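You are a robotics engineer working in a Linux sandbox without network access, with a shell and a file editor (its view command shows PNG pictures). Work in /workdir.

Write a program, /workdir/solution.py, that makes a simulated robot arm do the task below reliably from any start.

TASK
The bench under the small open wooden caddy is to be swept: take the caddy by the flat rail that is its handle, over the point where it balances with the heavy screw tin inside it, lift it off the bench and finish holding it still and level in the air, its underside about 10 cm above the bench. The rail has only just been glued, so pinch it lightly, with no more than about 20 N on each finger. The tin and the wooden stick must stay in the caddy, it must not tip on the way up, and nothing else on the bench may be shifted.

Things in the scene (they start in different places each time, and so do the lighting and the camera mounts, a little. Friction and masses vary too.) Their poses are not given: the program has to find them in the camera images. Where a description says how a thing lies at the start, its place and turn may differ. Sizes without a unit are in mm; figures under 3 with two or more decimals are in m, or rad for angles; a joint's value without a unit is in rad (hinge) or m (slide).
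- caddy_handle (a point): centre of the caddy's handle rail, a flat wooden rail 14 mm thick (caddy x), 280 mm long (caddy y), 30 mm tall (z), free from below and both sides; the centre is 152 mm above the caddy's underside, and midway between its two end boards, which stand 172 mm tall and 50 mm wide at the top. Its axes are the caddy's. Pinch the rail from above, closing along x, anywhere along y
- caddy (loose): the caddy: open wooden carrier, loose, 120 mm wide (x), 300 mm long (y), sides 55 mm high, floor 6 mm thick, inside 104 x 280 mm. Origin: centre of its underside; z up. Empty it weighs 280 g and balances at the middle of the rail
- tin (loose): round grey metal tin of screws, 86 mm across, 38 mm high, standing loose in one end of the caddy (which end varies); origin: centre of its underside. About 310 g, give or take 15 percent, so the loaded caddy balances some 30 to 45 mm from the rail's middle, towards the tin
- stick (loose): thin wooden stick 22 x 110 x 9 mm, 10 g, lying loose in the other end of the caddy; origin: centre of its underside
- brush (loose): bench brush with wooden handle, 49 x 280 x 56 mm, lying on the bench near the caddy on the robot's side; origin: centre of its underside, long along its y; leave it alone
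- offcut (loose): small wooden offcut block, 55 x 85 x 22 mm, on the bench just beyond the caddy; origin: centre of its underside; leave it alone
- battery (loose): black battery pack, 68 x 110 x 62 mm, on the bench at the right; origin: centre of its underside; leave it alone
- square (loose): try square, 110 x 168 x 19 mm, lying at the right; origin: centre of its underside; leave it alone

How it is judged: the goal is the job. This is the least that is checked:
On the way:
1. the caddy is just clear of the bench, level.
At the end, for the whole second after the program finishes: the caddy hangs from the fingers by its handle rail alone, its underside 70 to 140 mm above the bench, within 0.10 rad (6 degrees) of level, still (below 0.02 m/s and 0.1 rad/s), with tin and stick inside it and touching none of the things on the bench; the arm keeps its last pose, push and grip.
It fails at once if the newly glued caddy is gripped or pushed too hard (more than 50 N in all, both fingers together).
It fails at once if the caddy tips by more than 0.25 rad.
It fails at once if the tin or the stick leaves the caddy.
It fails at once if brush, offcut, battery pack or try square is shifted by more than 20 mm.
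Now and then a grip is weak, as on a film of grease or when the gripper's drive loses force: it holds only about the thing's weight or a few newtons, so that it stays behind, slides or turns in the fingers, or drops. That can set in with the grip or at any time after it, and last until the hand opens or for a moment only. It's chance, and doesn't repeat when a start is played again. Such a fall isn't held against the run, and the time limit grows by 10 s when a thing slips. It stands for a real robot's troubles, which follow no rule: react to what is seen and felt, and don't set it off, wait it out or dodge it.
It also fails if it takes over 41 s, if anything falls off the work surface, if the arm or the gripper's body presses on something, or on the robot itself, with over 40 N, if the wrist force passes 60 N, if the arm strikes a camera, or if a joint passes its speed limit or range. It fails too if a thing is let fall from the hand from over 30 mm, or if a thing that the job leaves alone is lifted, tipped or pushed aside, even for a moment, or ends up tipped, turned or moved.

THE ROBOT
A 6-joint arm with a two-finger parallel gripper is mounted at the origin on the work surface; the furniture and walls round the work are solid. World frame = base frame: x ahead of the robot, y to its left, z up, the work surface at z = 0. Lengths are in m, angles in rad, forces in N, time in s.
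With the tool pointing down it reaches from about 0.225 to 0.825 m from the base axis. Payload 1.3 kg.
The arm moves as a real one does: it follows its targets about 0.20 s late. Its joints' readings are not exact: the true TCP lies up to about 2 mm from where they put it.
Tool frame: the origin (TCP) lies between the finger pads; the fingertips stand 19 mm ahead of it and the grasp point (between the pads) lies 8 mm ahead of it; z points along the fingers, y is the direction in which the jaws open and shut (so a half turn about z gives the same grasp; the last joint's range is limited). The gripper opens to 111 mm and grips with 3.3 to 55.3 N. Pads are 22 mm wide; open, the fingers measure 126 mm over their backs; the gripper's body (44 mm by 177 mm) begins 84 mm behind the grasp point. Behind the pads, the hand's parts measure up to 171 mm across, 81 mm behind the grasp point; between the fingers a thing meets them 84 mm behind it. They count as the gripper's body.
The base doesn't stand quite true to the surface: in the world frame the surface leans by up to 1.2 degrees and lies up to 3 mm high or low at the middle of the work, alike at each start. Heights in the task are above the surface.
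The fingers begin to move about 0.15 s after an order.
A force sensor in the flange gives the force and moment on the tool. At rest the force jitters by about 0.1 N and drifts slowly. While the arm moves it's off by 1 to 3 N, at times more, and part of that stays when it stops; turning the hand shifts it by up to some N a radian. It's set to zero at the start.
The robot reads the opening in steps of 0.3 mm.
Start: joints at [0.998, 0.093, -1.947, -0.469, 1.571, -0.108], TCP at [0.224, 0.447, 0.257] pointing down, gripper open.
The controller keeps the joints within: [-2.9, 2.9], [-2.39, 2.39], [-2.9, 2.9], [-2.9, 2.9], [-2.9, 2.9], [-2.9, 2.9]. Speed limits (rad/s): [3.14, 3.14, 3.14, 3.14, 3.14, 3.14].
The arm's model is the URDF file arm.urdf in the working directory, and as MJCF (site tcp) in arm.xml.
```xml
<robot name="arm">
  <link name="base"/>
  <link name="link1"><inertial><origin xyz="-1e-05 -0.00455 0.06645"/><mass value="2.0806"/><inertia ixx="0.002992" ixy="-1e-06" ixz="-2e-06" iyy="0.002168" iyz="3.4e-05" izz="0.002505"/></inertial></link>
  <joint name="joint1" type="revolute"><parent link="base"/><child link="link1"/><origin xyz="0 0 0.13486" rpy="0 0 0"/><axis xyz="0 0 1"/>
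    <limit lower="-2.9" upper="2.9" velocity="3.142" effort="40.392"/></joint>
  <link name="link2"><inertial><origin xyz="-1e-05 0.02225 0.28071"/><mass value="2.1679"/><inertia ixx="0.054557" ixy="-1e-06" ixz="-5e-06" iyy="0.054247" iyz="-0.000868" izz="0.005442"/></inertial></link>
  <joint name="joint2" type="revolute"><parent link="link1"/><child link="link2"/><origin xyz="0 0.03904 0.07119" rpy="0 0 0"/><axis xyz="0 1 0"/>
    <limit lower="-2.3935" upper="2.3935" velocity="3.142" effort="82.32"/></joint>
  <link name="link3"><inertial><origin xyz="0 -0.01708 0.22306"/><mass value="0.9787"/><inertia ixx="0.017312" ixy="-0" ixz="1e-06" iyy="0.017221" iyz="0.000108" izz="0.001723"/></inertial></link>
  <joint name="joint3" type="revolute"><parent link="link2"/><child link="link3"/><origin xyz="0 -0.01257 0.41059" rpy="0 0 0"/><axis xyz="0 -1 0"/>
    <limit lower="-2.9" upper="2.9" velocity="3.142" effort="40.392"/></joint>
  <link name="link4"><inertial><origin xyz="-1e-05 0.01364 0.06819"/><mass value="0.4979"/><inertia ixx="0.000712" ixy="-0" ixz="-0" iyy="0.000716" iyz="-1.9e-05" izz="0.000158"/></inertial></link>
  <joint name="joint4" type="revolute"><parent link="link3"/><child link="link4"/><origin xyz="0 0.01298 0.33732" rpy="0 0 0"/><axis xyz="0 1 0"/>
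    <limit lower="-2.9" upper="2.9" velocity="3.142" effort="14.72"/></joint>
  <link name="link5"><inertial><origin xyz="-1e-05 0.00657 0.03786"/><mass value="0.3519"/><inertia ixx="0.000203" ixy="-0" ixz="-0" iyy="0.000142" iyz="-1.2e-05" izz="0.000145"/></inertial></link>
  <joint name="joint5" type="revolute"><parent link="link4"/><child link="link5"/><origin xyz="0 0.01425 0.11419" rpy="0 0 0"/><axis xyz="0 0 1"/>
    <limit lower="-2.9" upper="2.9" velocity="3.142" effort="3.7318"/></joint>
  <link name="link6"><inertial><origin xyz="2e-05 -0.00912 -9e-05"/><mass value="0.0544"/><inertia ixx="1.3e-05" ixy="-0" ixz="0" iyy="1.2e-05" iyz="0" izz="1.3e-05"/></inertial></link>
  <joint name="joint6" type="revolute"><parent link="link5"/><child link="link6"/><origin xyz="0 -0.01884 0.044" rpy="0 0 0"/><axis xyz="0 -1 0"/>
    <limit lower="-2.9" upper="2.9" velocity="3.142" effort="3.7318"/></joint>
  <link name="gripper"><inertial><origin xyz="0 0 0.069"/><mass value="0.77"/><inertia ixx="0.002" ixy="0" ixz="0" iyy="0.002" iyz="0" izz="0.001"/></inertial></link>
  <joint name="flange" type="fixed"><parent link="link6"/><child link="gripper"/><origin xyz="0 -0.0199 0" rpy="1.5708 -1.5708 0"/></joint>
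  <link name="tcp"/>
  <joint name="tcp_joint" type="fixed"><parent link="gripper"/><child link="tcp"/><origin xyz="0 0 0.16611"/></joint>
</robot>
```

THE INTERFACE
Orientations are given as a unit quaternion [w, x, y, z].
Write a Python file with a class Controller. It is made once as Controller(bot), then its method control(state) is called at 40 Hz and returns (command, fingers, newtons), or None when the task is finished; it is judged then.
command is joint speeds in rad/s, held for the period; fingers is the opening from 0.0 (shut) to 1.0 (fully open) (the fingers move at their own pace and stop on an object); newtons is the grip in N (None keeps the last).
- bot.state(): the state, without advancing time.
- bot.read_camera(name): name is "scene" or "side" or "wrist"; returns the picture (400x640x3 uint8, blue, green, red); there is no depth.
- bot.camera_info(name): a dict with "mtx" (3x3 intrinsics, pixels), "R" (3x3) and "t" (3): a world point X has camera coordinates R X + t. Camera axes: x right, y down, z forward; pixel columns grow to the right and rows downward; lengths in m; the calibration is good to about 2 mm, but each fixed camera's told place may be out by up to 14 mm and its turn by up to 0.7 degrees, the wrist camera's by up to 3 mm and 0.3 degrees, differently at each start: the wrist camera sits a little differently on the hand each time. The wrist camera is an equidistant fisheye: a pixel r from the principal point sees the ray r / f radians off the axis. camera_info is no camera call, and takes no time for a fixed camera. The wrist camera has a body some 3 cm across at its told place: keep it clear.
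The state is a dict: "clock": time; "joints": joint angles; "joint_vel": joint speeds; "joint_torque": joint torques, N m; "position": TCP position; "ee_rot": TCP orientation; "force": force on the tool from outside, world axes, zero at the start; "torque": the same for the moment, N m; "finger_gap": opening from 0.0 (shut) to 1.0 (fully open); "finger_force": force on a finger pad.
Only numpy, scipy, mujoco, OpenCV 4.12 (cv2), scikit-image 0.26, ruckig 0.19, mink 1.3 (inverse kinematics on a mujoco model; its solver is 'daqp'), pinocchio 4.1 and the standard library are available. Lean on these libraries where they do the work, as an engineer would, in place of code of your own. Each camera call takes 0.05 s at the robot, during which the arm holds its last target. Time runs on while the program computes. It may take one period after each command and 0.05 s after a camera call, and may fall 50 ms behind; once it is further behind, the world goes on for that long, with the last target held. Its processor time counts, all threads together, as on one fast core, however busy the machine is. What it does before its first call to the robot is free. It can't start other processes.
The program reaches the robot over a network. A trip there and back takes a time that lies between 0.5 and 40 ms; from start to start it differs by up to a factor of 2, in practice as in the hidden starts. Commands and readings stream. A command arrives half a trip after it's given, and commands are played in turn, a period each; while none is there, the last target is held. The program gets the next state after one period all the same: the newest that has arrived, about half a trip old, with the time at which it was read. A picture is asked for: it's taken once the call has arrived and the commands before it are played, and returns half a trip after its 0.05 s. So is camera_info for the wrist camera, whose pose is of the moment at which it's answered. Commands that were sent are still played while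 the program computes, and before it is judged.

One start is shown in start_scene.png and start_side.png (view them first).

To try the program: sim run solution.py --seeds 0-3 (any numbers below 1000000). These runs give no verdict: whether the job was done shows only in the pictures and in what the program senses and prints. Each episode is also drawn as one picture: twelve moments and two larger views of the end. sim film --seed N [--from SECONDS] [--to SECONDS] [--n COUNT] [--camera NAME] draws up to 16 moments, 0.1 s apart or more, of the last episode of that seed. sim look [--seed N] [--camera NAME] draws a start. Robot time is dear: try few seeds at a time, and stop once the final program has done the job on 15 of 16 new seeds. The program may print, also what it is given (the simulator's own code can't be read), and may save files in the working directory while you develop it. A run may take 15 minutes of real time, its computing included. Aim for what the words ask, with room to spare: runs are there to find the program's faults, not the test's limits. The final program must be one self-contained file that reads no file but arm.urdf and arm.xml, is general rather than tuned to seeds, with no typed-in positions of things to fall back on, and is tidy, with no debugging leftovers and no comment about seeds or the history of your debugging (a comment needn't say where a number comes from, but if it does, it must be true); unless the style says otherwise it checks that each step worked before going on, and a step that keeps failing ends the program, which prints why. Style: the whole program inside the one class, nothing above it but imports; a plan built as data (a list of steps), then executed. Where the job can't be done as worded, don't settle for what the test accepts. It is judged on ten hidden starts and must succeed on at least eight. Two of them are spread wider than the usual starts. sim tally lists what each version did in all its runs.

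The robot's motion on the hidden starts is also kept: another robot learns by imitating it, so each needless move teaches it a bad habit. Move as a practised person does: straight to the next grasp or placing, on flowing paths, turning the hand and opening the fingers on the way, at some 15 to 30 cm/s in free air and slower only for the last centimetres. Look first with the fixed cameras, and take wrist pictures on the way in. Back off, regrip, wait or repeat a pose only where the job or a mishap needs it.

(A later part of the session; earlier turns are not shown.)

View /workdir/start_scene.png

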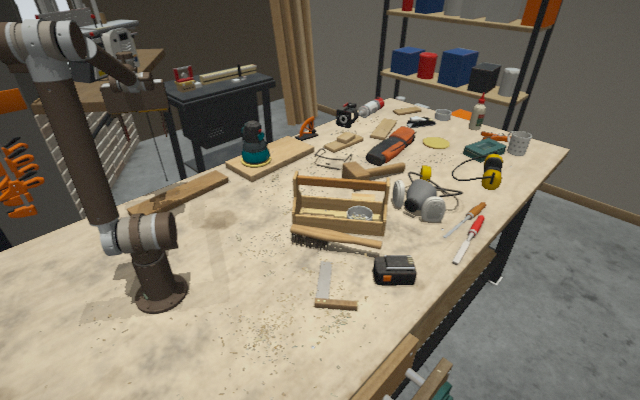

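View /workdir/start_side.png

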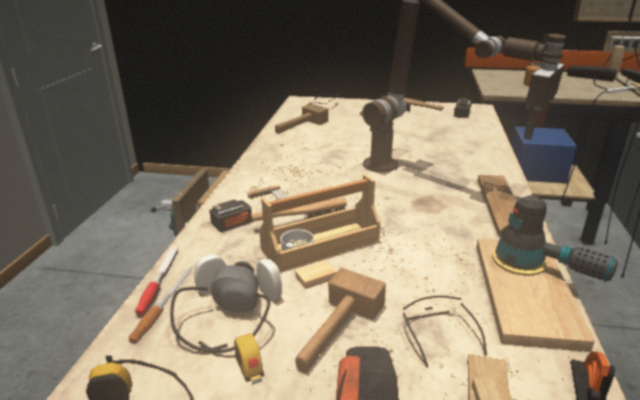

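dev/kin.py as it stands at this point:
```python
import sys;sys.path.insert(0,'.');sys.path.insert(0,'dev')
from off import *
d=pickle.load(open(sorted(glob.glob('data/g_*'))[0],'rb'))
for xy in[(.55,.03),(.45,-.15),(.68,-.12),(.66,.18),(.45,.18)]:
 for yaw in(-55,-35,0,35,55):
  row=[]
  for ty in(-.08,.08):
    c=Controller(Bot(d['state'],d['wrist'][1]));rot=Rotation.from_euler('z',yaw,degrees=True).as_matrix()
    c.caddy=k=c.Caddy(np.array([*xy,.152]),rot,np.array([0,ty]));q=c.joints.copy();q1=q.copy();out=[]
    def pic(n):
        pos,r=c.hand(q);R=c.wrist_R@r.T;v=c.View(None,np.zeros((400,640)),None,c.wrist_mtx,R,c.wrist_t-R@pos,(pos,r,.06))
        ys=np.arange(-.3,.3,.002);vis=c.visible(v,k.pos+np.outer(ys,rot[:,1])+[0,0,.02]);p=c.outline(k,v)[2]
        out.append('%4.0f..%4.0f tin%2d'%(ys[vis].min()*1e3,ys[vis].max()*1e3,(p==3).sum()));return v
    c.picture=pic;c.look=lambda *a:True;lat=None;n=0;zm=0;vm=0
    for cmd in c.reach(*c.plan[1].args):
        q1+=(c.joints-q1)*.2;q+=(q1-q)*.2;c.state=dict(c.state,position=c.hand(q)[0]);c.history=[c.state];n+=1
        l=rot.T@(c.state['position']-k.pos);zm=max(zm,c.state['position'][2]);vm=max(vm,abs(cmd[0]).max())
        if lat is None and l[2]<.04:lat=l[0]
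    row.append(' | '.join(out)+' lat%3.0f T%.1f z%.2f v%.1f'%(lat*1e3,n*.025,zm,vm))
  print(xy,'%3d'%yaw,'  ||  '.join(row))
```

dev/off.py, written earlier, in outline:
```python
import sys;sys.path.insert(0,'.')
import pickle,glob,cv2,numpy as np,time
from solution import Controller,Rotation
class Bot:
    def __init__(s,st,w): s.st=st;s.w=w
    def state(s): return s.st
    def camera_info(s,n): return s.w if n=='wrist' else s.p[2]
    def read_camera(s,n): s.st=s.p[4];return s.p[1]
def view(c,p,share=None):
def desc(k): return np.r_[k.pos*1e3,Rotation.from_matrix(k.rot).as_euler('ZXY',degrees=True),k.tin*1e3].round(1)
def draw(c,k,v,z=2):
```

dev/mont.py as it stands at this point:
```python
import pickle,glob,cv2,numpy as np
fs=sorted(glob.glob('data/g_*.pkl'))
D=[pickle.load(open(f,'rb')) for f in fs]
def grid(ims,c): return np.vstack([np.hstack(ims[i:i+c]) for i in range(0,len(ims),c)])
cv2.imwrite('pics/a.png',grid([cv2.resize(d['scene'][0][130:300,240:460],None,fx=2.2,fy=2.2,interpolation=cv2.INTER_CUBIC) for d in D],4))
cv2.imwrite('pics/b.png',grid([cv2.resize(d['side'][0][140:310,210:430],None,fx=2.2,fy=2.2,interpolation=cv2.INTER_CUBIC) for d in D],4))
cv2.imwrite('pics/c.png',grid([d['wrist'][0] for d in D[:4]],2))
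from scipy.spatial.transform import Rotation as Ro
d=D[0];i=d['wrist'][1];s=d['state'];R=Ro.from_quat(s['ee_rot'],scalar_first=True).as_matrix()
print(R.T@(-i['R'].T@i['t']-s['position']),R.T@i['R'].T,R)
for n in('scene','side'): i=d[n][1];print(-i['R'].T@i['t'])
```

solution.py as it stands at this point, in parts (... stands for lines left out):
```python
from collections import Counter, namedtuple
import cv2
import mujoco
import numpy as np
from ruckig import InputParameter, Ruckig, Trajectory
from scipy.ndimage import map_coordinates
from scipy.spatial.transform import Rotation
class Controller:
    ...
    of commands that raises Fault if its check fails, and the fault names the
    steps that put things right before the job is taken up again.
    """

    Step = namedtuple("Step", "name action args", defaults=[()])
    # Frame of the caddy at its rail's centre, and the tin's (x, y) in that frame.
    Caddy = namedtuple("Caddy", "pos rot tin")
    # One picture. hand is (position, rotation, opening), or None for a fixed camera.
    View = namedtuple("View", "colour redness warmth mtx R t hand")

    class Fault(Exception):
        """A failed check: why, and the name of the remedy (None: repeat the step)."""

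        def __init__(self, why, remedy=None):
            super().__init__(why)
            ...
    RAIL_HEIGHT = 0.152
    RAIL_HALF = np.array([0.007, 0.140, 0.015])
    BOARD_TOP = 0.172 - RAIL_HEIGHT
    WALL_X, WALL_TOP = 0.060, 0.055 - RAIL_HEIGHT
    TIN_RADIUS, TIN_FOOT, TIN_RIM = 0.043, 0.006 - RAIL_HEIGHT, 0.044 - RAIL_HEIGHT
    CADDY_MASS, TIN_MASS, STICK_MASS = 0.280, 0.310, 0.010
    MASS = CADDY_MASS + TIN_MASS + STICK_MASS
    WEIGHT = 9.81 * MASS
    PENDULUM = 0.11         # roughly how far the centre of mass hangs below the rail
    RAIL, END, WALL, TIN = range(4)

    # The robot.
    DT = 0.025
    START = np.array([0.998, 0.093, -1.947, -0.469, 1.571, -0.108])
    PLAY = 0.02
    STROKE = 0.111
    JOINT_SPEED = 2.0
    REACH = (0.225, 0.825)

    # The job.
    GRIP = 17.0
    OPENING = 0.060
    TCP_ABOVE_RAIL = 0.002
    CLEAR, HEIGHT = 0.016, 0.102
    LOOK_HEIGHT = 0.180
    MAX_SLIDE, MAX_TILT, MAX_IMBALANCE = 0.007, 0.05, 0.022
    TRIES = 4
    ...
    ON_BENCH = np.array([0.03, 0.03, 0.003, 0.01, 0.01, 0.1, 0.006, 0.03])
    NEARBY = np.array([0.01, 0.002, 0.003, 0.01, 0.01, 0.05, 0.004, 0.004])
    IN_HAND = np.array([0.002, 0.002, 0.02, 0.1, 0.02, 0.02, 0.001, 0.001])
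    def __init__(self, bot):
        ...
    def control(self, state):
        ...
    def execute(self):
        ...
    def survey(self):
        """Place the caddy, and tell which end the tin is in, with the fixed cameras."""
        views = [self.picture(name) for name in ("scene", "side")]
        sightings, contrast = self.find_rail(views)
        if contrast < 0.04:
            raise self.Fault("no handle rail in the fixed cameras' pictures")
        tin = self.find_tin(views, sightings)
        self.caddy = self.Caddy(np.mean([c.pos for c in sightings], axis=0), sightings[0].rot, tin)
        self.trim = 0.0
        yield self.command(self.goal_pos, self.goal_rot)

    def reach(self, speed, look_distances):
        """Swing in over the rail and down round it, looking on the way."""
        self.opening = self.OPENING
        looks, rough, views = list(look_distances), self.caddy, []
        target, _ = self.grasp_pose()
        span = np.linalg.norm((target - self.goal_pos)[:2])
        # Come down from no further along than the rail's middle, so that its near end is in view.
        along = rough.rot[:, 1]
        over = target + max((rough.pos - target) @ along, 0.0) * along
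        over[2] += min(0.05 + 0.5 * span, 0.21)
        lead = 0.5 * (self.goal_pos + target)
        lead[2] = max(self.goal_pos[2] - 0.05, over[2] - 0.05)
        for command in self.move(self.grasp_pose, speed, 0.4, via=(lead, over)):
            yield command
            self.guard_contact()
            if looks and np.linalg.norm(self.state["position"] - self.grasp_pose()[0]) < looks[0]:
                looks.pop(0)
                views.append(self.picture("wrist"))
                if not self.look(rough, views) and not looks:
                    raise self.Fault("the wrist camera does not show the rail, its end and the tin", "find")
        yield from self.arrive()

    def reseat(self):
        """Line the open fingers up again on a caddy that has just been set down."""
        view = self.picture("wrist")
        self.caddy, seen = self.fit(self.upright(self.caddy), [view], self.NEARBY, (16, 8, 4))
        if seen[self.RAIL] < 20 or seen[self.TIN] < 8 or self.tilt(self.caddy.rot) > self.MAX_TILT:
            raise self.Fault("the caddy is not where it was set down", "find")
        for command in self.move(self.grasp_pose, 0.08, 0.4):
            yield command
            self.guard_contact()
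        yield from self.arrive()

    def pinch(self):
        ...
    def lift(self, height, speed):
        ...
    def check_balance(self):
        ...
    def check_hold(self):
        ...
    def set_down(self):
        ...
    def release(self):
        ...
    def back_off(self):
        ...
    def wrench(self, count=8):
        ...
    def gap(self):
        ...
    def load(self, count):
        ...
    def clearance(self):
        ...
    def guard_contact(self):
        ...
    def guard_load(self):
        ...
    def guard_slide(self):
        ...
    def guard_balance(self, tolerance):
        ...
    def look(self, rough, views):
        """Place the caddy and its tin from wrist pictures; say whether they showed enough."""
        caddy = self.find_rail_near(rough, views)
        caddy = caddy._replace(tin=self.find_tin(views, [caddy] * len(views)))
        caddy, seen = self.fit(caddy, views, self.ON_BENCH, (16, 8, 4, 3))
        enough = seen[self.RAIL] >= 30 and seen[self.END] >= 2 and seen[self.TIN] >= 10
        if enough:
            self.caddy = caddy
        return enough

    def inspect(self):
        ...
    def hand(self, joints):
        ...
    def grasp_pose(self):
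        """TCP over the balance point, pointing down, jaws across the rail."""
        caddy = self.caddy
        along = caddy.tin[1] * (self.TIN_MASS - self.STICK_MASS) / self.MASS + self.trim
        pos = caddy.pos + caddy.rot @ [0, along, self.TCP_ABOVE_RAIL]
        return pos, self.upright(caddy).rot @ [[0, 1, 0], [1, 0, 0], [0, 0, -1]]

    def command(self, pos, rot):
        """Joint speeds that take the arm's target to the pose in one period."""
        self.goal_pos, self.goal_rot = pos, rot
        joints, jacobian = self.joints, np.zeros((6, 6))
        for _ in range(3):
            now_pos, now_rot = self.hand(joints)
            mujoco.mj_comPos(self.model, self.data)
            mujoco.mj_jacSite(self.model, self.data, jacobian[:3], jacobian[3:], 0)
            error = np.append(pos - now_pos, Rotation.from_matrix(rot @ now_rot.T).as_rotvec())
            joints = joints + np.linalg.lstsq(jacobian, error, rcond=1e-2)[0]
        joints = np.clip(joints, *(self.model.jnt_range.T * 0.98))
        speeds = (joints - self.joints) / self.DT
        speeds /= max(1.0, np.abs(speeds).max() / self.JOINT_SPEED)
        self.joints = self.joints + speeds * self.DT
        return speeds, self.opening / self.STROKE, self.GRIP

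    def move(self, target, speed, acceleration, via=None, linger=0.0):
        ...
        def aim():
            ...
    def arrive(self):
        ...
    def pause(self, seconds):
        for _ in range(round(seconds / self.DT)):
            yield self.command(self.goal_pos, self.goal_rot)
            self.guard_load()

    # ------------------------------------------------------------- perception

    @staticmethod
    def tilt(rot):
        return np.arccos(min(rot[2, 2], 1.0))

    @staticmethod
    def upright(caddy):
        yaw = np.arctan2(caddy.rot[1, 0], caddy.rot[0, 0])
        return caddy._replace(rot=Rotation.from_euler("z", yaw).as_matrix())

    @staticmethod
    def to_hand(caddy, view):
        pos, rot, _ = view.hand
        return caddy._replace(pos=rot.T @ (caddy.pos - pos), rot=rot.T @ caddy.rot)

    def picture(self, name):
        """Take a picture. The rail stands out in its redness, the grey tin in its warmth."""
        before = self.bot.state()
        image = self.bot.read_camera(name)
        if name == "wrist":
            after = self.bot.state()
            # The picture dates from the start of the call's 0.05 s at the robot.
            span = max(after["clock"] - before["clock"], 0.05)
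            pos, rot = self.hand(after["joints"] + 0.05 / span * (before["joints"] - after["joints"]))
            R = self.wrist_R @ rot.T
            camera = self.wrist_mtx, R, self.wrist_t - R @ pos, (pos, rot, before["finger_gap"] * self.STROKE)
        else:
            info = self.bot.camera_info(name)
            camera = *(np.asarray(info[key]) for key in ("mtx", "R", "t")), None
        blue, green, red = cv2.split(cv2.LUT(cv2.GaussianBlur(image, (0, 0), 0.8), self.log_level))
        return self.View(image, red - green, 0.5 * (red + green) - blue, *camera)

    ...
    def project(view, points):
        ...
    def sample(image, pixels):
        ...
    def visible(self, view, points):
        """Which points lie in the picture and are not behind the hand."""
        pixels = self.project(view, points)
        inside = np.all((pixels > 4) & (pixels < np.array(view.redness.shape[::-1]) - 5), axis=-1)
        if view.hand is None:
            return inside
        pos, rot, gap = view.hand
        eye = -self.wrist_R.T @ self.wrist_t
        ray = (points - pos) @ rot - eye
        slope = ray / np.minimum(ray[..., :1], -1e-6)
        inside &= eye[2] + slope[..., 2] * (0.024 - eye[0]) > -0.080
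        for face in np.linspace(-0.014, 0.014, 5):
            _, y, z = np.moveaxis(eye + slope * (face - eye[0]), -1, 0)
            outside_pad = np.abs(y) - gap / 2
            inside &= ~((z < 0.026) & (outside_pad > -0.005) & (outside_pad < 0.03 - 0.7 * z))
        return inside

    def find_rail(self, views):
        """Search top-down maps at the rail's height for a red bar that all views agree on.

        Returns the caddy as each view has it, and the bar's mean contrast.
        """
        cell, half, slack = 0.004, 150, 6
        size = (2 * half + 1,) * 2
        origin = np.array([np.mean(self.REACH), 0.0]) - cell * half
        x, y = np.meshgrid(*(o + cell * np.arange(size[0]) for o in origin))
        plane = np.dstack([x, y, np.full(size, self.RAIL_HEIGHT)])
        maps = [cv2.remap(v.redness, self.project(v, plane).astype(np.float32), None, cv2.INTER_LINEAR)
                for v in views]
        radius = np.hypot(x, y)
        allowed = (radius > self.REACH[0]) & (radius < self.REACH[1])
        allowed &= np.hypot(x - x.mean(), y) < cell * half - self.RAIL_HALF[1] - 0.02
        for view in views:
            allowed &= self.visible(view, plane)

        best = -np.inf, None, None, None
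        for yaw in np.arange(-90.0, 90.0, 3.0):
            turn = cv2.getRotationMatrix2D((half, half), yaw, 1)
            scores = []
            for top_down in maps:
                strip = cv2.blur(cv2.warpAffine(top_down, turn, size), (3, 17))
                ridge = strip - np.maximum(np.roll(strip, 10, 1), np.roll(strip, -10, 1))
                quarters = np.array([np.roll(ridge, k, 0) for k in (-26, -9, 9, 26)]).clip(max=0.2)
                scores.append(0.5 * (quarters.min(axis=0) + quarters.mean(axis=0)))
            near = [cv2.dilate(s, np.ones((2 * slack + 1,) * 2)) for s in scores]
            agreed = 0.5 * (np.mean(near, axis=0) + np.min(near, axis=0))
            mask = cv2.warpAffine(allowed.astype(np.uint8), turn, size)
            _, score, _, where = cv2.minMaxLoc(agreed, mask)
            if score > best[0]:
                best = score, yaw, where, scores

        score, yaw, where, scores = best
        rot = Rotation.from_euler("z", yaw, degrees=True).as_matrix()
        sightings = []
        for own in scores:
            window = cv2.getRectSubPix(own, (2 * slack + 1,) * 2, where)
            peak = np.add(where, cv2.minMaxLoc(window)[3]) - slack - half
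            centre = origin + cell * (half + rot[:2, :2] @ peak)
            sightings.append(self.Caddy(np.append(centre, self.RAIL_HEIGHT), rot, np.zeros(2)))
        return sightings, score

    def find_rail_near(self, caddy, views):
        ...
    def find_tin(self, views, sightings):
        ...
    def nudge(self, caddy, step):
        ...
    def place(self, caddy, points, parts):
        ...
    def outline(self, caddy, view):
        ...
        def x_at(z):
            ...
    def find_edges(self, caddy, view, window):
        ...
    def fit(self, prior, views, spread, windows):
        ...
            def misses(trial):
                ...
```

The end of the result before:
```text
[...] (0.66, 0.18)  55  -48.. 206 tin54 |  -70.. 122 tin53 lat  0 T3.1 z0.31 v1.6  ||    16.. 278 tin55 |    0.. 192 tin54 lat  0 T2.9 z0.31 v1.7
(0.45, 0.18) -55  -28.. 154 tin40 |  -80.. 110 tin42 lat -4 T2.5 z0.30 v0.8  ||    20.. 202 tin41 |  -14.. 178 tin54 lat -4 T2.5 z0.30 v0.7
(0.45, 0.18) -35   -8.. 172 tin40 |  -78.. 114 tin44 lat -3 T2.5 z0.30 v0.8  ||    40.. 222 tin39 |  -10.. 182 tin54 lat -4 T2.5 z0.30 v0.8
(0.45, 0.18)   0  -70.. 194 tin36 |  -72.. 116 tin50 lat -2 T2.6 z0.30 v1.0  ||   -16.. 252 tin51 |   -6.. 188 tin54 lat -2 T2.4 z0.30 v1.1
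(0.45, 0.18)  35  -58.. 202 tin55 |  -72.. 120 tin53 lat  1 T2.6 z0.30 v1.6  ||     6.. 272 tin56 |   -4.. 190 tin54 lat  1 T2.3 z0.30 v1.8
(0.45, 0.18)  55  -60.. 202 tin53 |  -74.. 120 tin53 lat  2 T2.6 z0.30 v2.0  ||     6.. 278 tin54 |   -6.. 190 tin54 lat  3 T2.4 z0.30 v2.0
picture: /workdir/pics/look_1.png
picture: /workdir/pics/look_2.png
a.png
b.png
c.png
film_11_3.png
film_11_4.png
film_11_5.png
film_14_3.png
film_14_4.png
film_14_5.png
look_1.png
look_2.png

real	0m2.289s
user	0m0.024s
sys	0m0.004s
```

```bash
cd /workdir; python3 - <<'E'
s=open('solution.py').read()
s=s.replace("""        # Come down from no further along than the rail's middle, so that its near end is in view.
""","""        # Come in from the rail's near half, so that the wrist camera has its near end in view.
""").replace("""        lead[2] = max(""","""        lead += max((rough.pos - lead) @ along + 0.15 * span, 0.0) * along
        lead[2] = max(""")
open('solution.py','w').write(s)
E
python3 dev/kin.py | cut -c1-90 | grep -E ' -[35]5 '; mkdir -p data/look; for i in $(seq 20 59); do for c in scene side; do mv $(sim look --seed $i --camera $c | awk '{print $2}') data/look/${c}_$i.png; done; done
cat > dev/t4.py <<'E'
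import sys;sys.path.insert(0,'.');sys.path.insert(0,'dev')
from off import *
D=[pickle.load(open(f,'rb')) for f in sorted(glob.glob('data/g_*'))];d=D[0]
info={}
for n in('scene','side'):
    R=Rotation.from_matrix([x[n][1]['R'] for x in D]).mean().as_matrix();C=np.mean([-x[n][1]['R'].T@x[n][1]['t'] for x in D],0);info[n]=dict(mtx=d[n][1]['mtx'],R=R,t=-R@C)
ims=[]
for i in range(20,60):
    c=Controller(Bot(d['state'],d['wrist'][1]));V=[view(c,(n,cv2.imread(f'data/look/{n}_{i}.png'),info[n],d['state'],d['state'])) for n in('scene','side')]
    S,sc=c.find_rail(V);tin=c.find_tin(V,S);print(i,round(sc,3),[desc(k)[[0,1,3]] for k in S],tin[1].round(3))
    im=V[1].colour.copy();k=S[1];u=c.project(V[1],k.pos+np.array([[0,-.14,0],[0,.14,0],[0,tin[1],-.108]])@k.rot.T).astype(int)
    cv2.line(im,u[0],u[1],(255,0,0));cv2.circle(im,u[2],3,(0,255,0),-1);im=im[140:330,230:470].copy();cv2.putText(im,str(i),(3,14),0,.5,(0,0,255));ims.append(im)
cv2.imwrite('pics/a.png',grid(ims,8))
E
python3 dev/t4.py
```

View /workdir/pics/a.png

```text
(0.55, 0.03) -55   -8.. 170 tin38 |  -76.. 116 tin38 lat -5 T3.1 z0.31 v0.7  ||    34.. 21
(0.55, 0.03) -35   -2.. 174 tin39 |  -76.. 116 tin40 lat -5 T3.1 z0.31 v0.7  ||    44.. 23
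(0.45, -0.15) -55   -2.. 176 tin39 |  -74.. 114 tin38 lat -6 T3.5 z0.31 v0.8  ||    42.. 2
(0.45, -0.15) -35   18.. 192 tin38 |  -72.. 118 tin42 lat -5 T3.5 z0.31 v0.8  ||    72.. 2
(0.68, -0.12) -55  -10.. 168 tin37 |  -74.. 114 tin38 lat -8 T3.8 z0.31 v0.6  ||    38.. 2
(0.68, -0.12) -35   -2.. 176 tin37 |  -74.. 114 tin37 lat -7 T3.8 z0.31 v0.6  ||    46.. 2
(0.66, 0.18) -55  -16.. 164 tin38 |  -78.. 116 tin39 lat -5 T3.1 z0.31 v0.6  ||    26.. 21
(0.66, 0.18) -35  -10.. 168 tin39 |  -76.. 114 tin39 lat -5 T3.1 z0.31 v0.6  ||    34.. 21
(0.45, 0.18) -55   -8.. 170 tin41 |  -76.. 114 tin45 lat -4 T2.5 z0.30 v0.8  ||    30.. 21
(0.45, 0.18) -35   -4.. 174 tin40 |  -76.. 116 tin46 lat -3 T2.5 z0.30 v0.8  ||    40.. 22
20 0.151 [array([529.9,  87.6,  21. ]), array([503.2,  34.5,  21. ])] 0.053
21 0.155 [array([551. , -54.7, -57. ]), array([536.2, -83.3, -57. ])] 0.081
22 0.089 [array([590.4, -51.5,  -3. ]), array([ 599.9, -100.1,   -3. ])] 0.057
23 0.15 [array([585.7, -31.5, -48. ]), array([553. , -60.9, -48. ])] -0.053
24 0.152 [array([578.3, -64. , -15. ]), array([ 612.2, -122.8,  -15. ])] -0.045
25 0.13 [array([516.8, -57.7, -24. ]), array([509.9, -63.3, -24. ])] -0.053
26 0.147 [array([536.4, -99.7,  30. ]), array([ 557.3, -119.9,   30. ])] 0.069
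27 0.177 [array([603.7, 113.1,  -9. ]), array([548.7,  73.2,  -9. ])] -0.065
28 0.122 [array([584.1,  52.3, -18. ]), array([580.6,   3. , -18. ])] -0.093
29 0.128 [array([506.4,  -7.5, -15. ]), array([483.7, -30.4, -15. ])] -0.085
30 0.187 [array([541.5,  -0.6,  12. ]), array([505.7, -24.6,  12. ])] 0.077
31 0.148 [array([590. ,  59.5,   3. ]), array([608.3,  16.4,   3. ])] -0.081
32 0.143 [array([586.2,  -0.7, -12. ]), array([537.1, -39.4, -12. ])] 0.069
33 0.119 [array([589., 108.,  -0.]), array([557.,  84.,  -0.])] -0.077
34 0.109 [array([497.,  68.,  -0.]), array([465.,  40.,  -0.])] 0.077
35 0.056 [array([515.8,  13.7,  48. ]), array([512.2,  81.5,  48. ])] 0.045
36 0.149 [array([570.1,  95.5,  12. ]), array([525.7,  73.8,  12. ])] -0.065
37 0.12 [array([525. ,  84.9,  45. ]), array([519.3, 135.8,  45. ])] -0.081
38 0.175 [array([549.6,  71.4,  39. ]), array([495.8,  74.2,  39. ])] 0.045
39 0.134 [array([552.2, -42.6, -39. ]), array([484.7, -49.7, -39. ])] 0.097
40 0.192 [array([572.3, -44.7, -54. ]), array([521.7, -56.8, -54. ])] 0.093
41 0.115 [array([592.9, 108. ,   9. ]), array([553.,  53.,   9.])] 0.069
42 0.2 [array([615.6,  47.3,  -3. ]), array([613.1,  -0.6,  -3. ])] -0.069
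43 0.175 [array([ 515.7, -132.1,   21. ]), array([ 504.8, -114.9,   21. ])] -0.073
44 0.106 [array([533.8, -87.3,  30. ]), array([549.1, -73.8,  30. ])] -0.073
45 0.168 [array([637. ,  92.1,  15. ]), array([620. ,  62.7,  15. ])] 0.077
46 0.081 [array([594.7,  18.4,  18. ]), array([559.4,  36.4,  18. ])] -0.073
47 0.145 [array([503.9, -70.7, -66. ]), array([448.7, -64.6, -66. ])] -0.053
48 0.162 [array([527.9, -16.2,  24. ]), array([497.4, -16.7,  24. ])] 0.077
49 0.126 [array([556. , -13.8,  21. ]), array([528.7,   1.4,  21. ])] -0.081
50 0.128 [array([518.6,  93.1,  63. ]), array([479.2,  95.2,  63. ])] -0.069
51 0.177 [array([488.8,  65.9,  54. ]), array([500.3,  47.6,  54. ])] 0.065
52 0.149 [array([513.7,   0.6, -48. ]), array([462. , -13.7, -48. ])] -0.049
53 0.175 [array([462.8,  90.5,  45. ]), array([403.4,  93.3,  45. ])] 0.081
54 0.175 [array([558.3, -63. , -24. ]), array([505.9, -92.2, -24. ])] 0.081
55 0.06 [array([501.5,  66.9,   3. ]), array([505.3,  71.1,   3. ])] 0.085
56 0.139 [array([586.4, -76.5,  27. ]), array([561.1, -44.4,  27. ])] -0.089
57 0.188 [array([629.,  72.,  -0.]), array([581.,  56.,  -0.])] 0.081
58 0.144 [array([614.9,  16.2, -51. ]), array([554.9,  13.9, -51. ])] 0.057
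59 0.165 [array([597. ,  62.1, -27. ]), array([595.1,  40.6, -27. ])] 0.049
```

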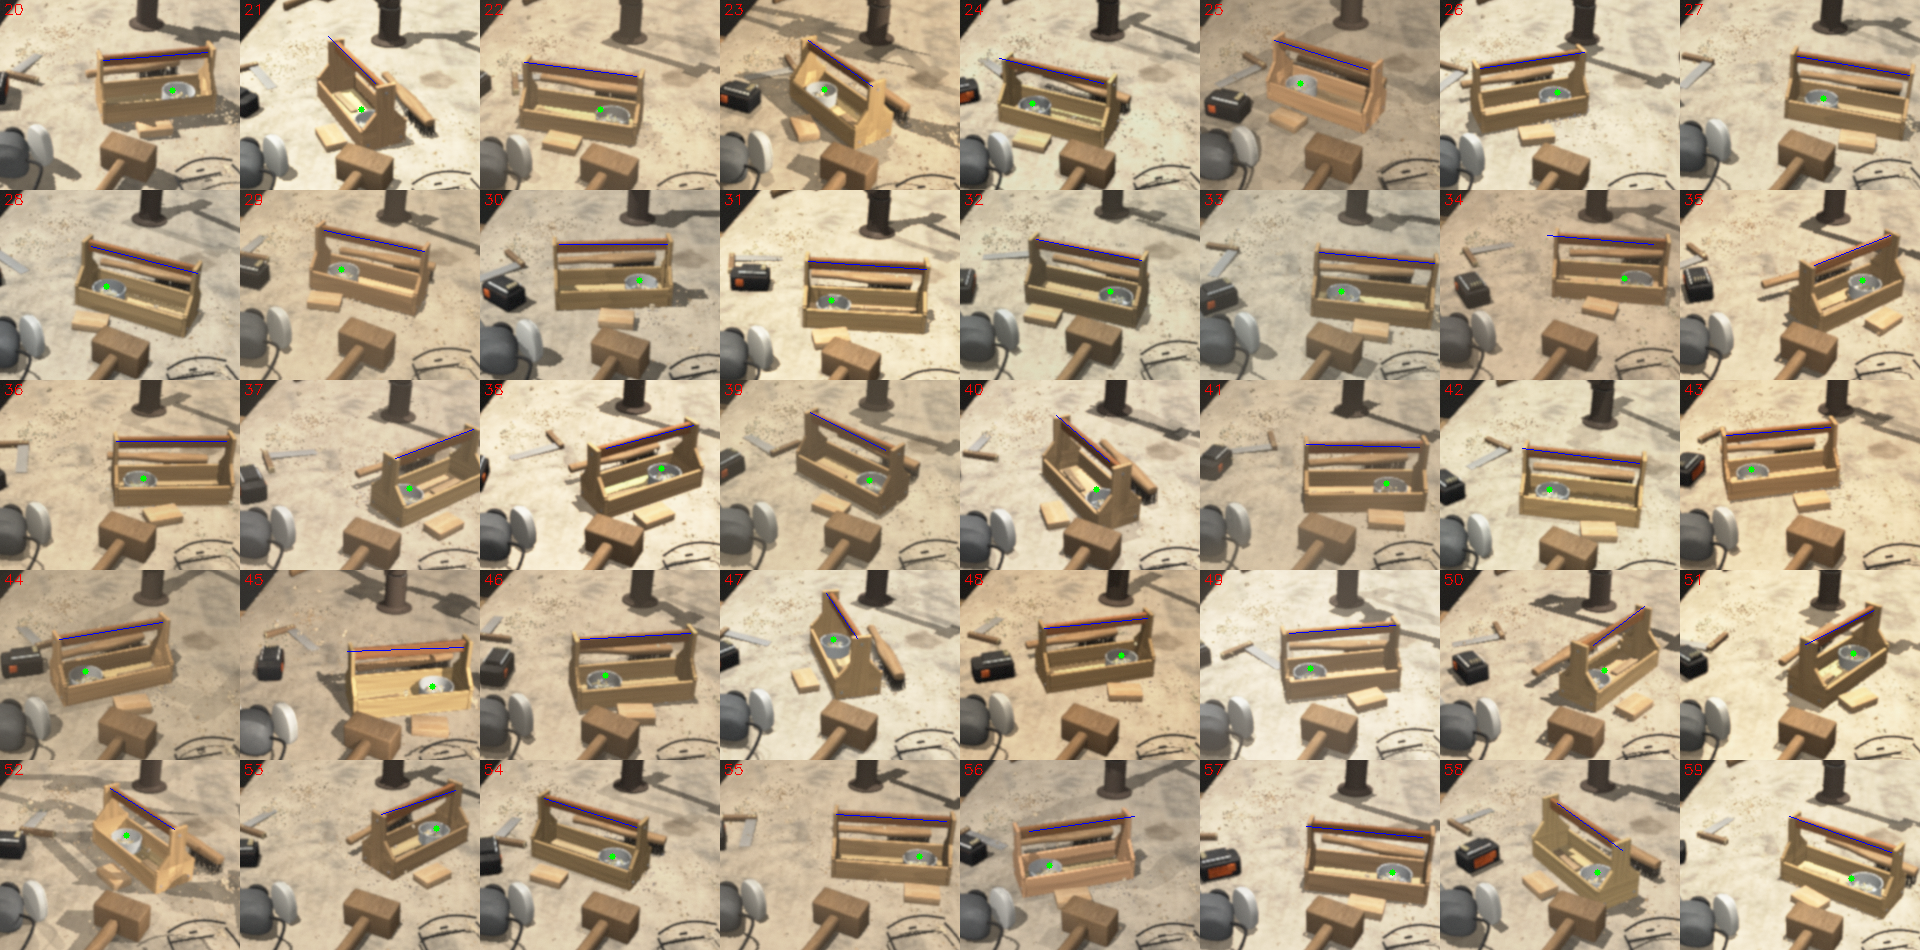

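```bash
cd /workdir; python3 - <<'E'
s=open('solution.py').read()
def rep(a,b):
    global s
    assert s.count(a)==1,a
    s=s.replace(a,b)
def between(a,b,new):
    global s
    i=s.index(a);j=s.index(b,i);s=s[:i]+new+s[j:]
rep("0.004, 150, 6","0.004, 150, 8")
rep("    REACH = (0.225, 0.825)\n","    REACH = (0.225, 0.825)\n    PICTURE = np.array([640, 400])\n")
rep("np.array(view.redness.shape[::-1]) - 5","self.PICTURE - 5")
between('        tin = self.find_tin(views, sightings)\n','    def reseat(','''        centre = np.mean([sighting.pos for sighting in sightings], axis=0)
        caddy = self.Caddy(centre, sightings[0].rot, self.find_tin(views, sightings))
        turned = self.Caddy(centre, caddy.rot * [-1, -1, 1], -caddy.tin)
        self.caddy, self.trim = min(caddy, turned, key=self.turn_needed), 0.0
        yield self.command(self.goal_pos, self.goal_rot)

    def reach(self, speed, look_distances):
        """Swing in over the rail and down round it, taking wrist pictures on the way."""
        self.opening = self.OPENING
        rough, looks, views = self.caddy, list(look_distances), []
        start, (target, _) = self.goal_pos, self.grasp_pose()
        span = np.linalg.norm((target - start)[:2])

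        # Come in over one half of the rail, so that the camera has that end in view.
        axis = rough.rot[:, 1]
        outward = axis if (start - target) @ axis > -0.5 * span else -axis
        rail_end = rough.pos + (self.RAIL_HALF[1] + 0.03) * outward + [0, 0, self.BOARD_TOP]
        over = target + max((rough.pos - target) @ outward, 0.0) * outward
        over[2] += min(0.05 + 0.5 * span, 0.21)
        lead = 0.5 * (start + target)
        lead += max((rough.pos - lead) @ outward + 0.15 * span, 0.0) * outward
        lead[2] = max(start[2], over[2]) - 0.05

        for command in self.move(self.grasp_pose, speed, 0.4, via=(lead, over)):
            yield command
            self.guard_contact()
            distance = np.linalg.norm(self.state["position"] - self.grasp_pose()[0])
            due = bool(looks) and distance < looks[0]
            if due or (not views and distance < 0.3 and self.leaving_view(rail_end)):
                looks = looks[due:]
                views.append(self.picture("wrist"))
                if not self.look(rough, views) and not looks:
                    raise self.Fault("the wrist camera does not show the rail, its end and the tin", "find")
        yield from self.arrive()

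''')
rep('''        enough = seen[self.RAIL] >= 30 and seen[self.END] >= 2 and seen[self.TIN] >= 10
        if enough:
            self.caddy = caddy
        return enough
''','''        if seen[self.RAIL] < 30 or seen[self.TIN] < 12:
            return False
        self.caddy = caddy
        return seen[self.END] >= 2
''')
rep('''    def command(self, pos, rot):''','''    def turn_needed(self, caddy):
        """Cost of lining up with the caddy: the hand's turn in the room, and half the wrist's."""
        now, then = self.goal_rot[:2, 0], caddy.rot[:2, 1]
        turn = np.angle(complex(*then) / complex(*now))
        swing = np.angle(complex(*caddy.pos[:2]) / complex(*self.goal_pos[:2]))
        if abs(self.joints[5] + swing - turn) > self.model.jnt_range[5, 1] - 0.2:
            return np.inf
        return abs(turn) + 0.5 * abs(turn - swing)

    def command(self, pos, rot):''')
between('    def picture(self, name):','    @staticmethod\n    def project','''    def wrist_camera(self, joints):
        pos, rot = self.hand(joints)
        R = self.wrist_R @ rot.T
        return self.View(self.wrist_mtx, R, self.wrist_t - R @ pos, (pos, rot, self.gap()))

    def leaving_view(self, point):
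        """Whether the wrist camera sees the point now but is about to lose it."""
        now, soon = (self.visible(self.wrist_camera(self.state["joints"] + ahead * self.state["joint_vel"]), point)
                     for ahead in (0.0, 0.05))
        return now and not soon

    def picture(self, name):
        """Take a picture. The rail stands out in its redness, the grey tin in its warmth."""
        before = self.bot.state()
        image = self.bot.read_camera(name)
        if name == "wrist":
            # The picture dates from the start of the call's 0.05 s at the robot.
            after = self.bot.state()
            share = 0.05 / max(after["clock"] - before["clock"], 0.05)
            view = self.wrist_camera(after["joints"] + share * (before["joints"] - after["joints"]))
        else:
            info = self.bot.camera_info(name)
            view = self.View(*(np.asarray(info[key]) for key in ("mtx", "R", "t")))
        blue, green, red = cv2.split(cv2.LUT(cv2.GaussianBlur(image, (0, 0), 0.8), self.log_level))
        return view._replace(colour=image, redness=red - green, warmth=0.5 * (red + green) - blue)

''')
rep('''"colour redness warmth mtx R t hand")''','''"mtx R t hand colour redness warmth", defaults=[None] * 4)''')
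rep("# One picture. hand is","# A camera and its picture. hand is")
open('solution.py','w').write(s)
E
cat > dev/kin.py <<'E'
import sys;sys.path.insert(0,'.');sys.path.insert(0,'dev')
from off import *
d=pickle.load(open(sorted(glob.glob('data/g_*'))[0],'rb'))
for xy in[(.55,.03),(.45,-.15),(.68,-.12),(.66,.18),(.42,.16)]:
 for yaw in(-90,-75,-60,-30,0,35,48,60,75):
  row=[]
  for ty in(-.08,.08):
    c=Controller(Bot(d['state'],d['wrist'][1]));rot=Rotation.from_euler('z',yaw,degrees=True).as_matrix()
    k=c.Caddy(np.array([*xy,.152]),rot,np.array([0,ty]));k=min(k,c.Caddy(k.pos,k.rot*[-1,-1,1],-k.tin),key=c.turn_needed);c.caddy=k;rot=k.rot;q=c.joints.copy();q1=q.copy();out=[];ends=[]
    def pic(n):
        v=c.wrist_camera(q)
        ys=np.arange(-.3,.3,.002);vis=c.visible(v,k.pos+np.outer(ys,rot[:,1])+[0,0,.02]);p=c.outline(k,v)[2]
        ends.extend([ys[vis].max()-.14 if vis[220] else -1,-.14-ys[vis].min() if vis[80] else -1]);out.append('%3d/%2d'%((p==0).sum(),(p==3).sum()));return v
    c.picture=pic;c.look=lambda *a:True;lat=None;n=0;vm=0
    for cmd in c.reach(*c.plan[1].args):
        q1+=(c.joints-q1)*.2;dq=(q1-q)*.2;q+=dq;c.state=dict(c.state,position=c.hand(q)[0],joints=q.copy(),joint_vel=dq/.025,finger_gap=.54);c.history=[c.state];n+=1
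        l=rot.T@(c.state['position']-k.pos);vm=max(vm,abs(cmd[0]).max())
        if lat is None and l[2]<.04:lat=l[0]
    row.append('%-21s'%' '.join(out)+' end %4.0f lat%3.0f T%.1f v%.1f q6 %4.1f'%(max(ends)*1e3,lat*1e3,n*.025,vm,q[5]))
  print(xy,'%3d %4d'%(yaw,desc(k)[3]),'  ||  '.join(row))
E
python3 dev/kin.py; python3 dev/t4.py | awk '{printf "%s:%s ",$1,$2}'
```

```text
20:0.151 21:0.155 22:0.089 23:0.15 24:0.16 25:0.13 26:0.147 27:0.19 28:0.128 29:0.128 30:0.187 31:0.148 32:0.146 33:0.119 34:0.109 35:0.08 36:0.176 37:0.12 38:0.175 39:0.14 40:0.193 41:0.121 42:0.2 43:0.175 44:0.106 45:0.168 46:0.081 47:0.146 48:0.162 49:0.126 50:0.128 51:0.177 52:0.149 53:0.175 54:0.176 55:0.091 56:0.139 57:0.197 58:0.159 59:0.165 
Traceback (most recent call last):
  File "/workdir/dev/kin.py", line 15, in <module>
    for cmd in c.reach(*c.plan[1].args):
               ~~~~~~~^^^^^^^^^^^^^^^^^
  File "/workdir/solution.py", line 170, in reach
    looks = looks[due:]
            ~~~~~^^^^^^
TypeError: slice indices must be integers or None or have an __index__ method
```

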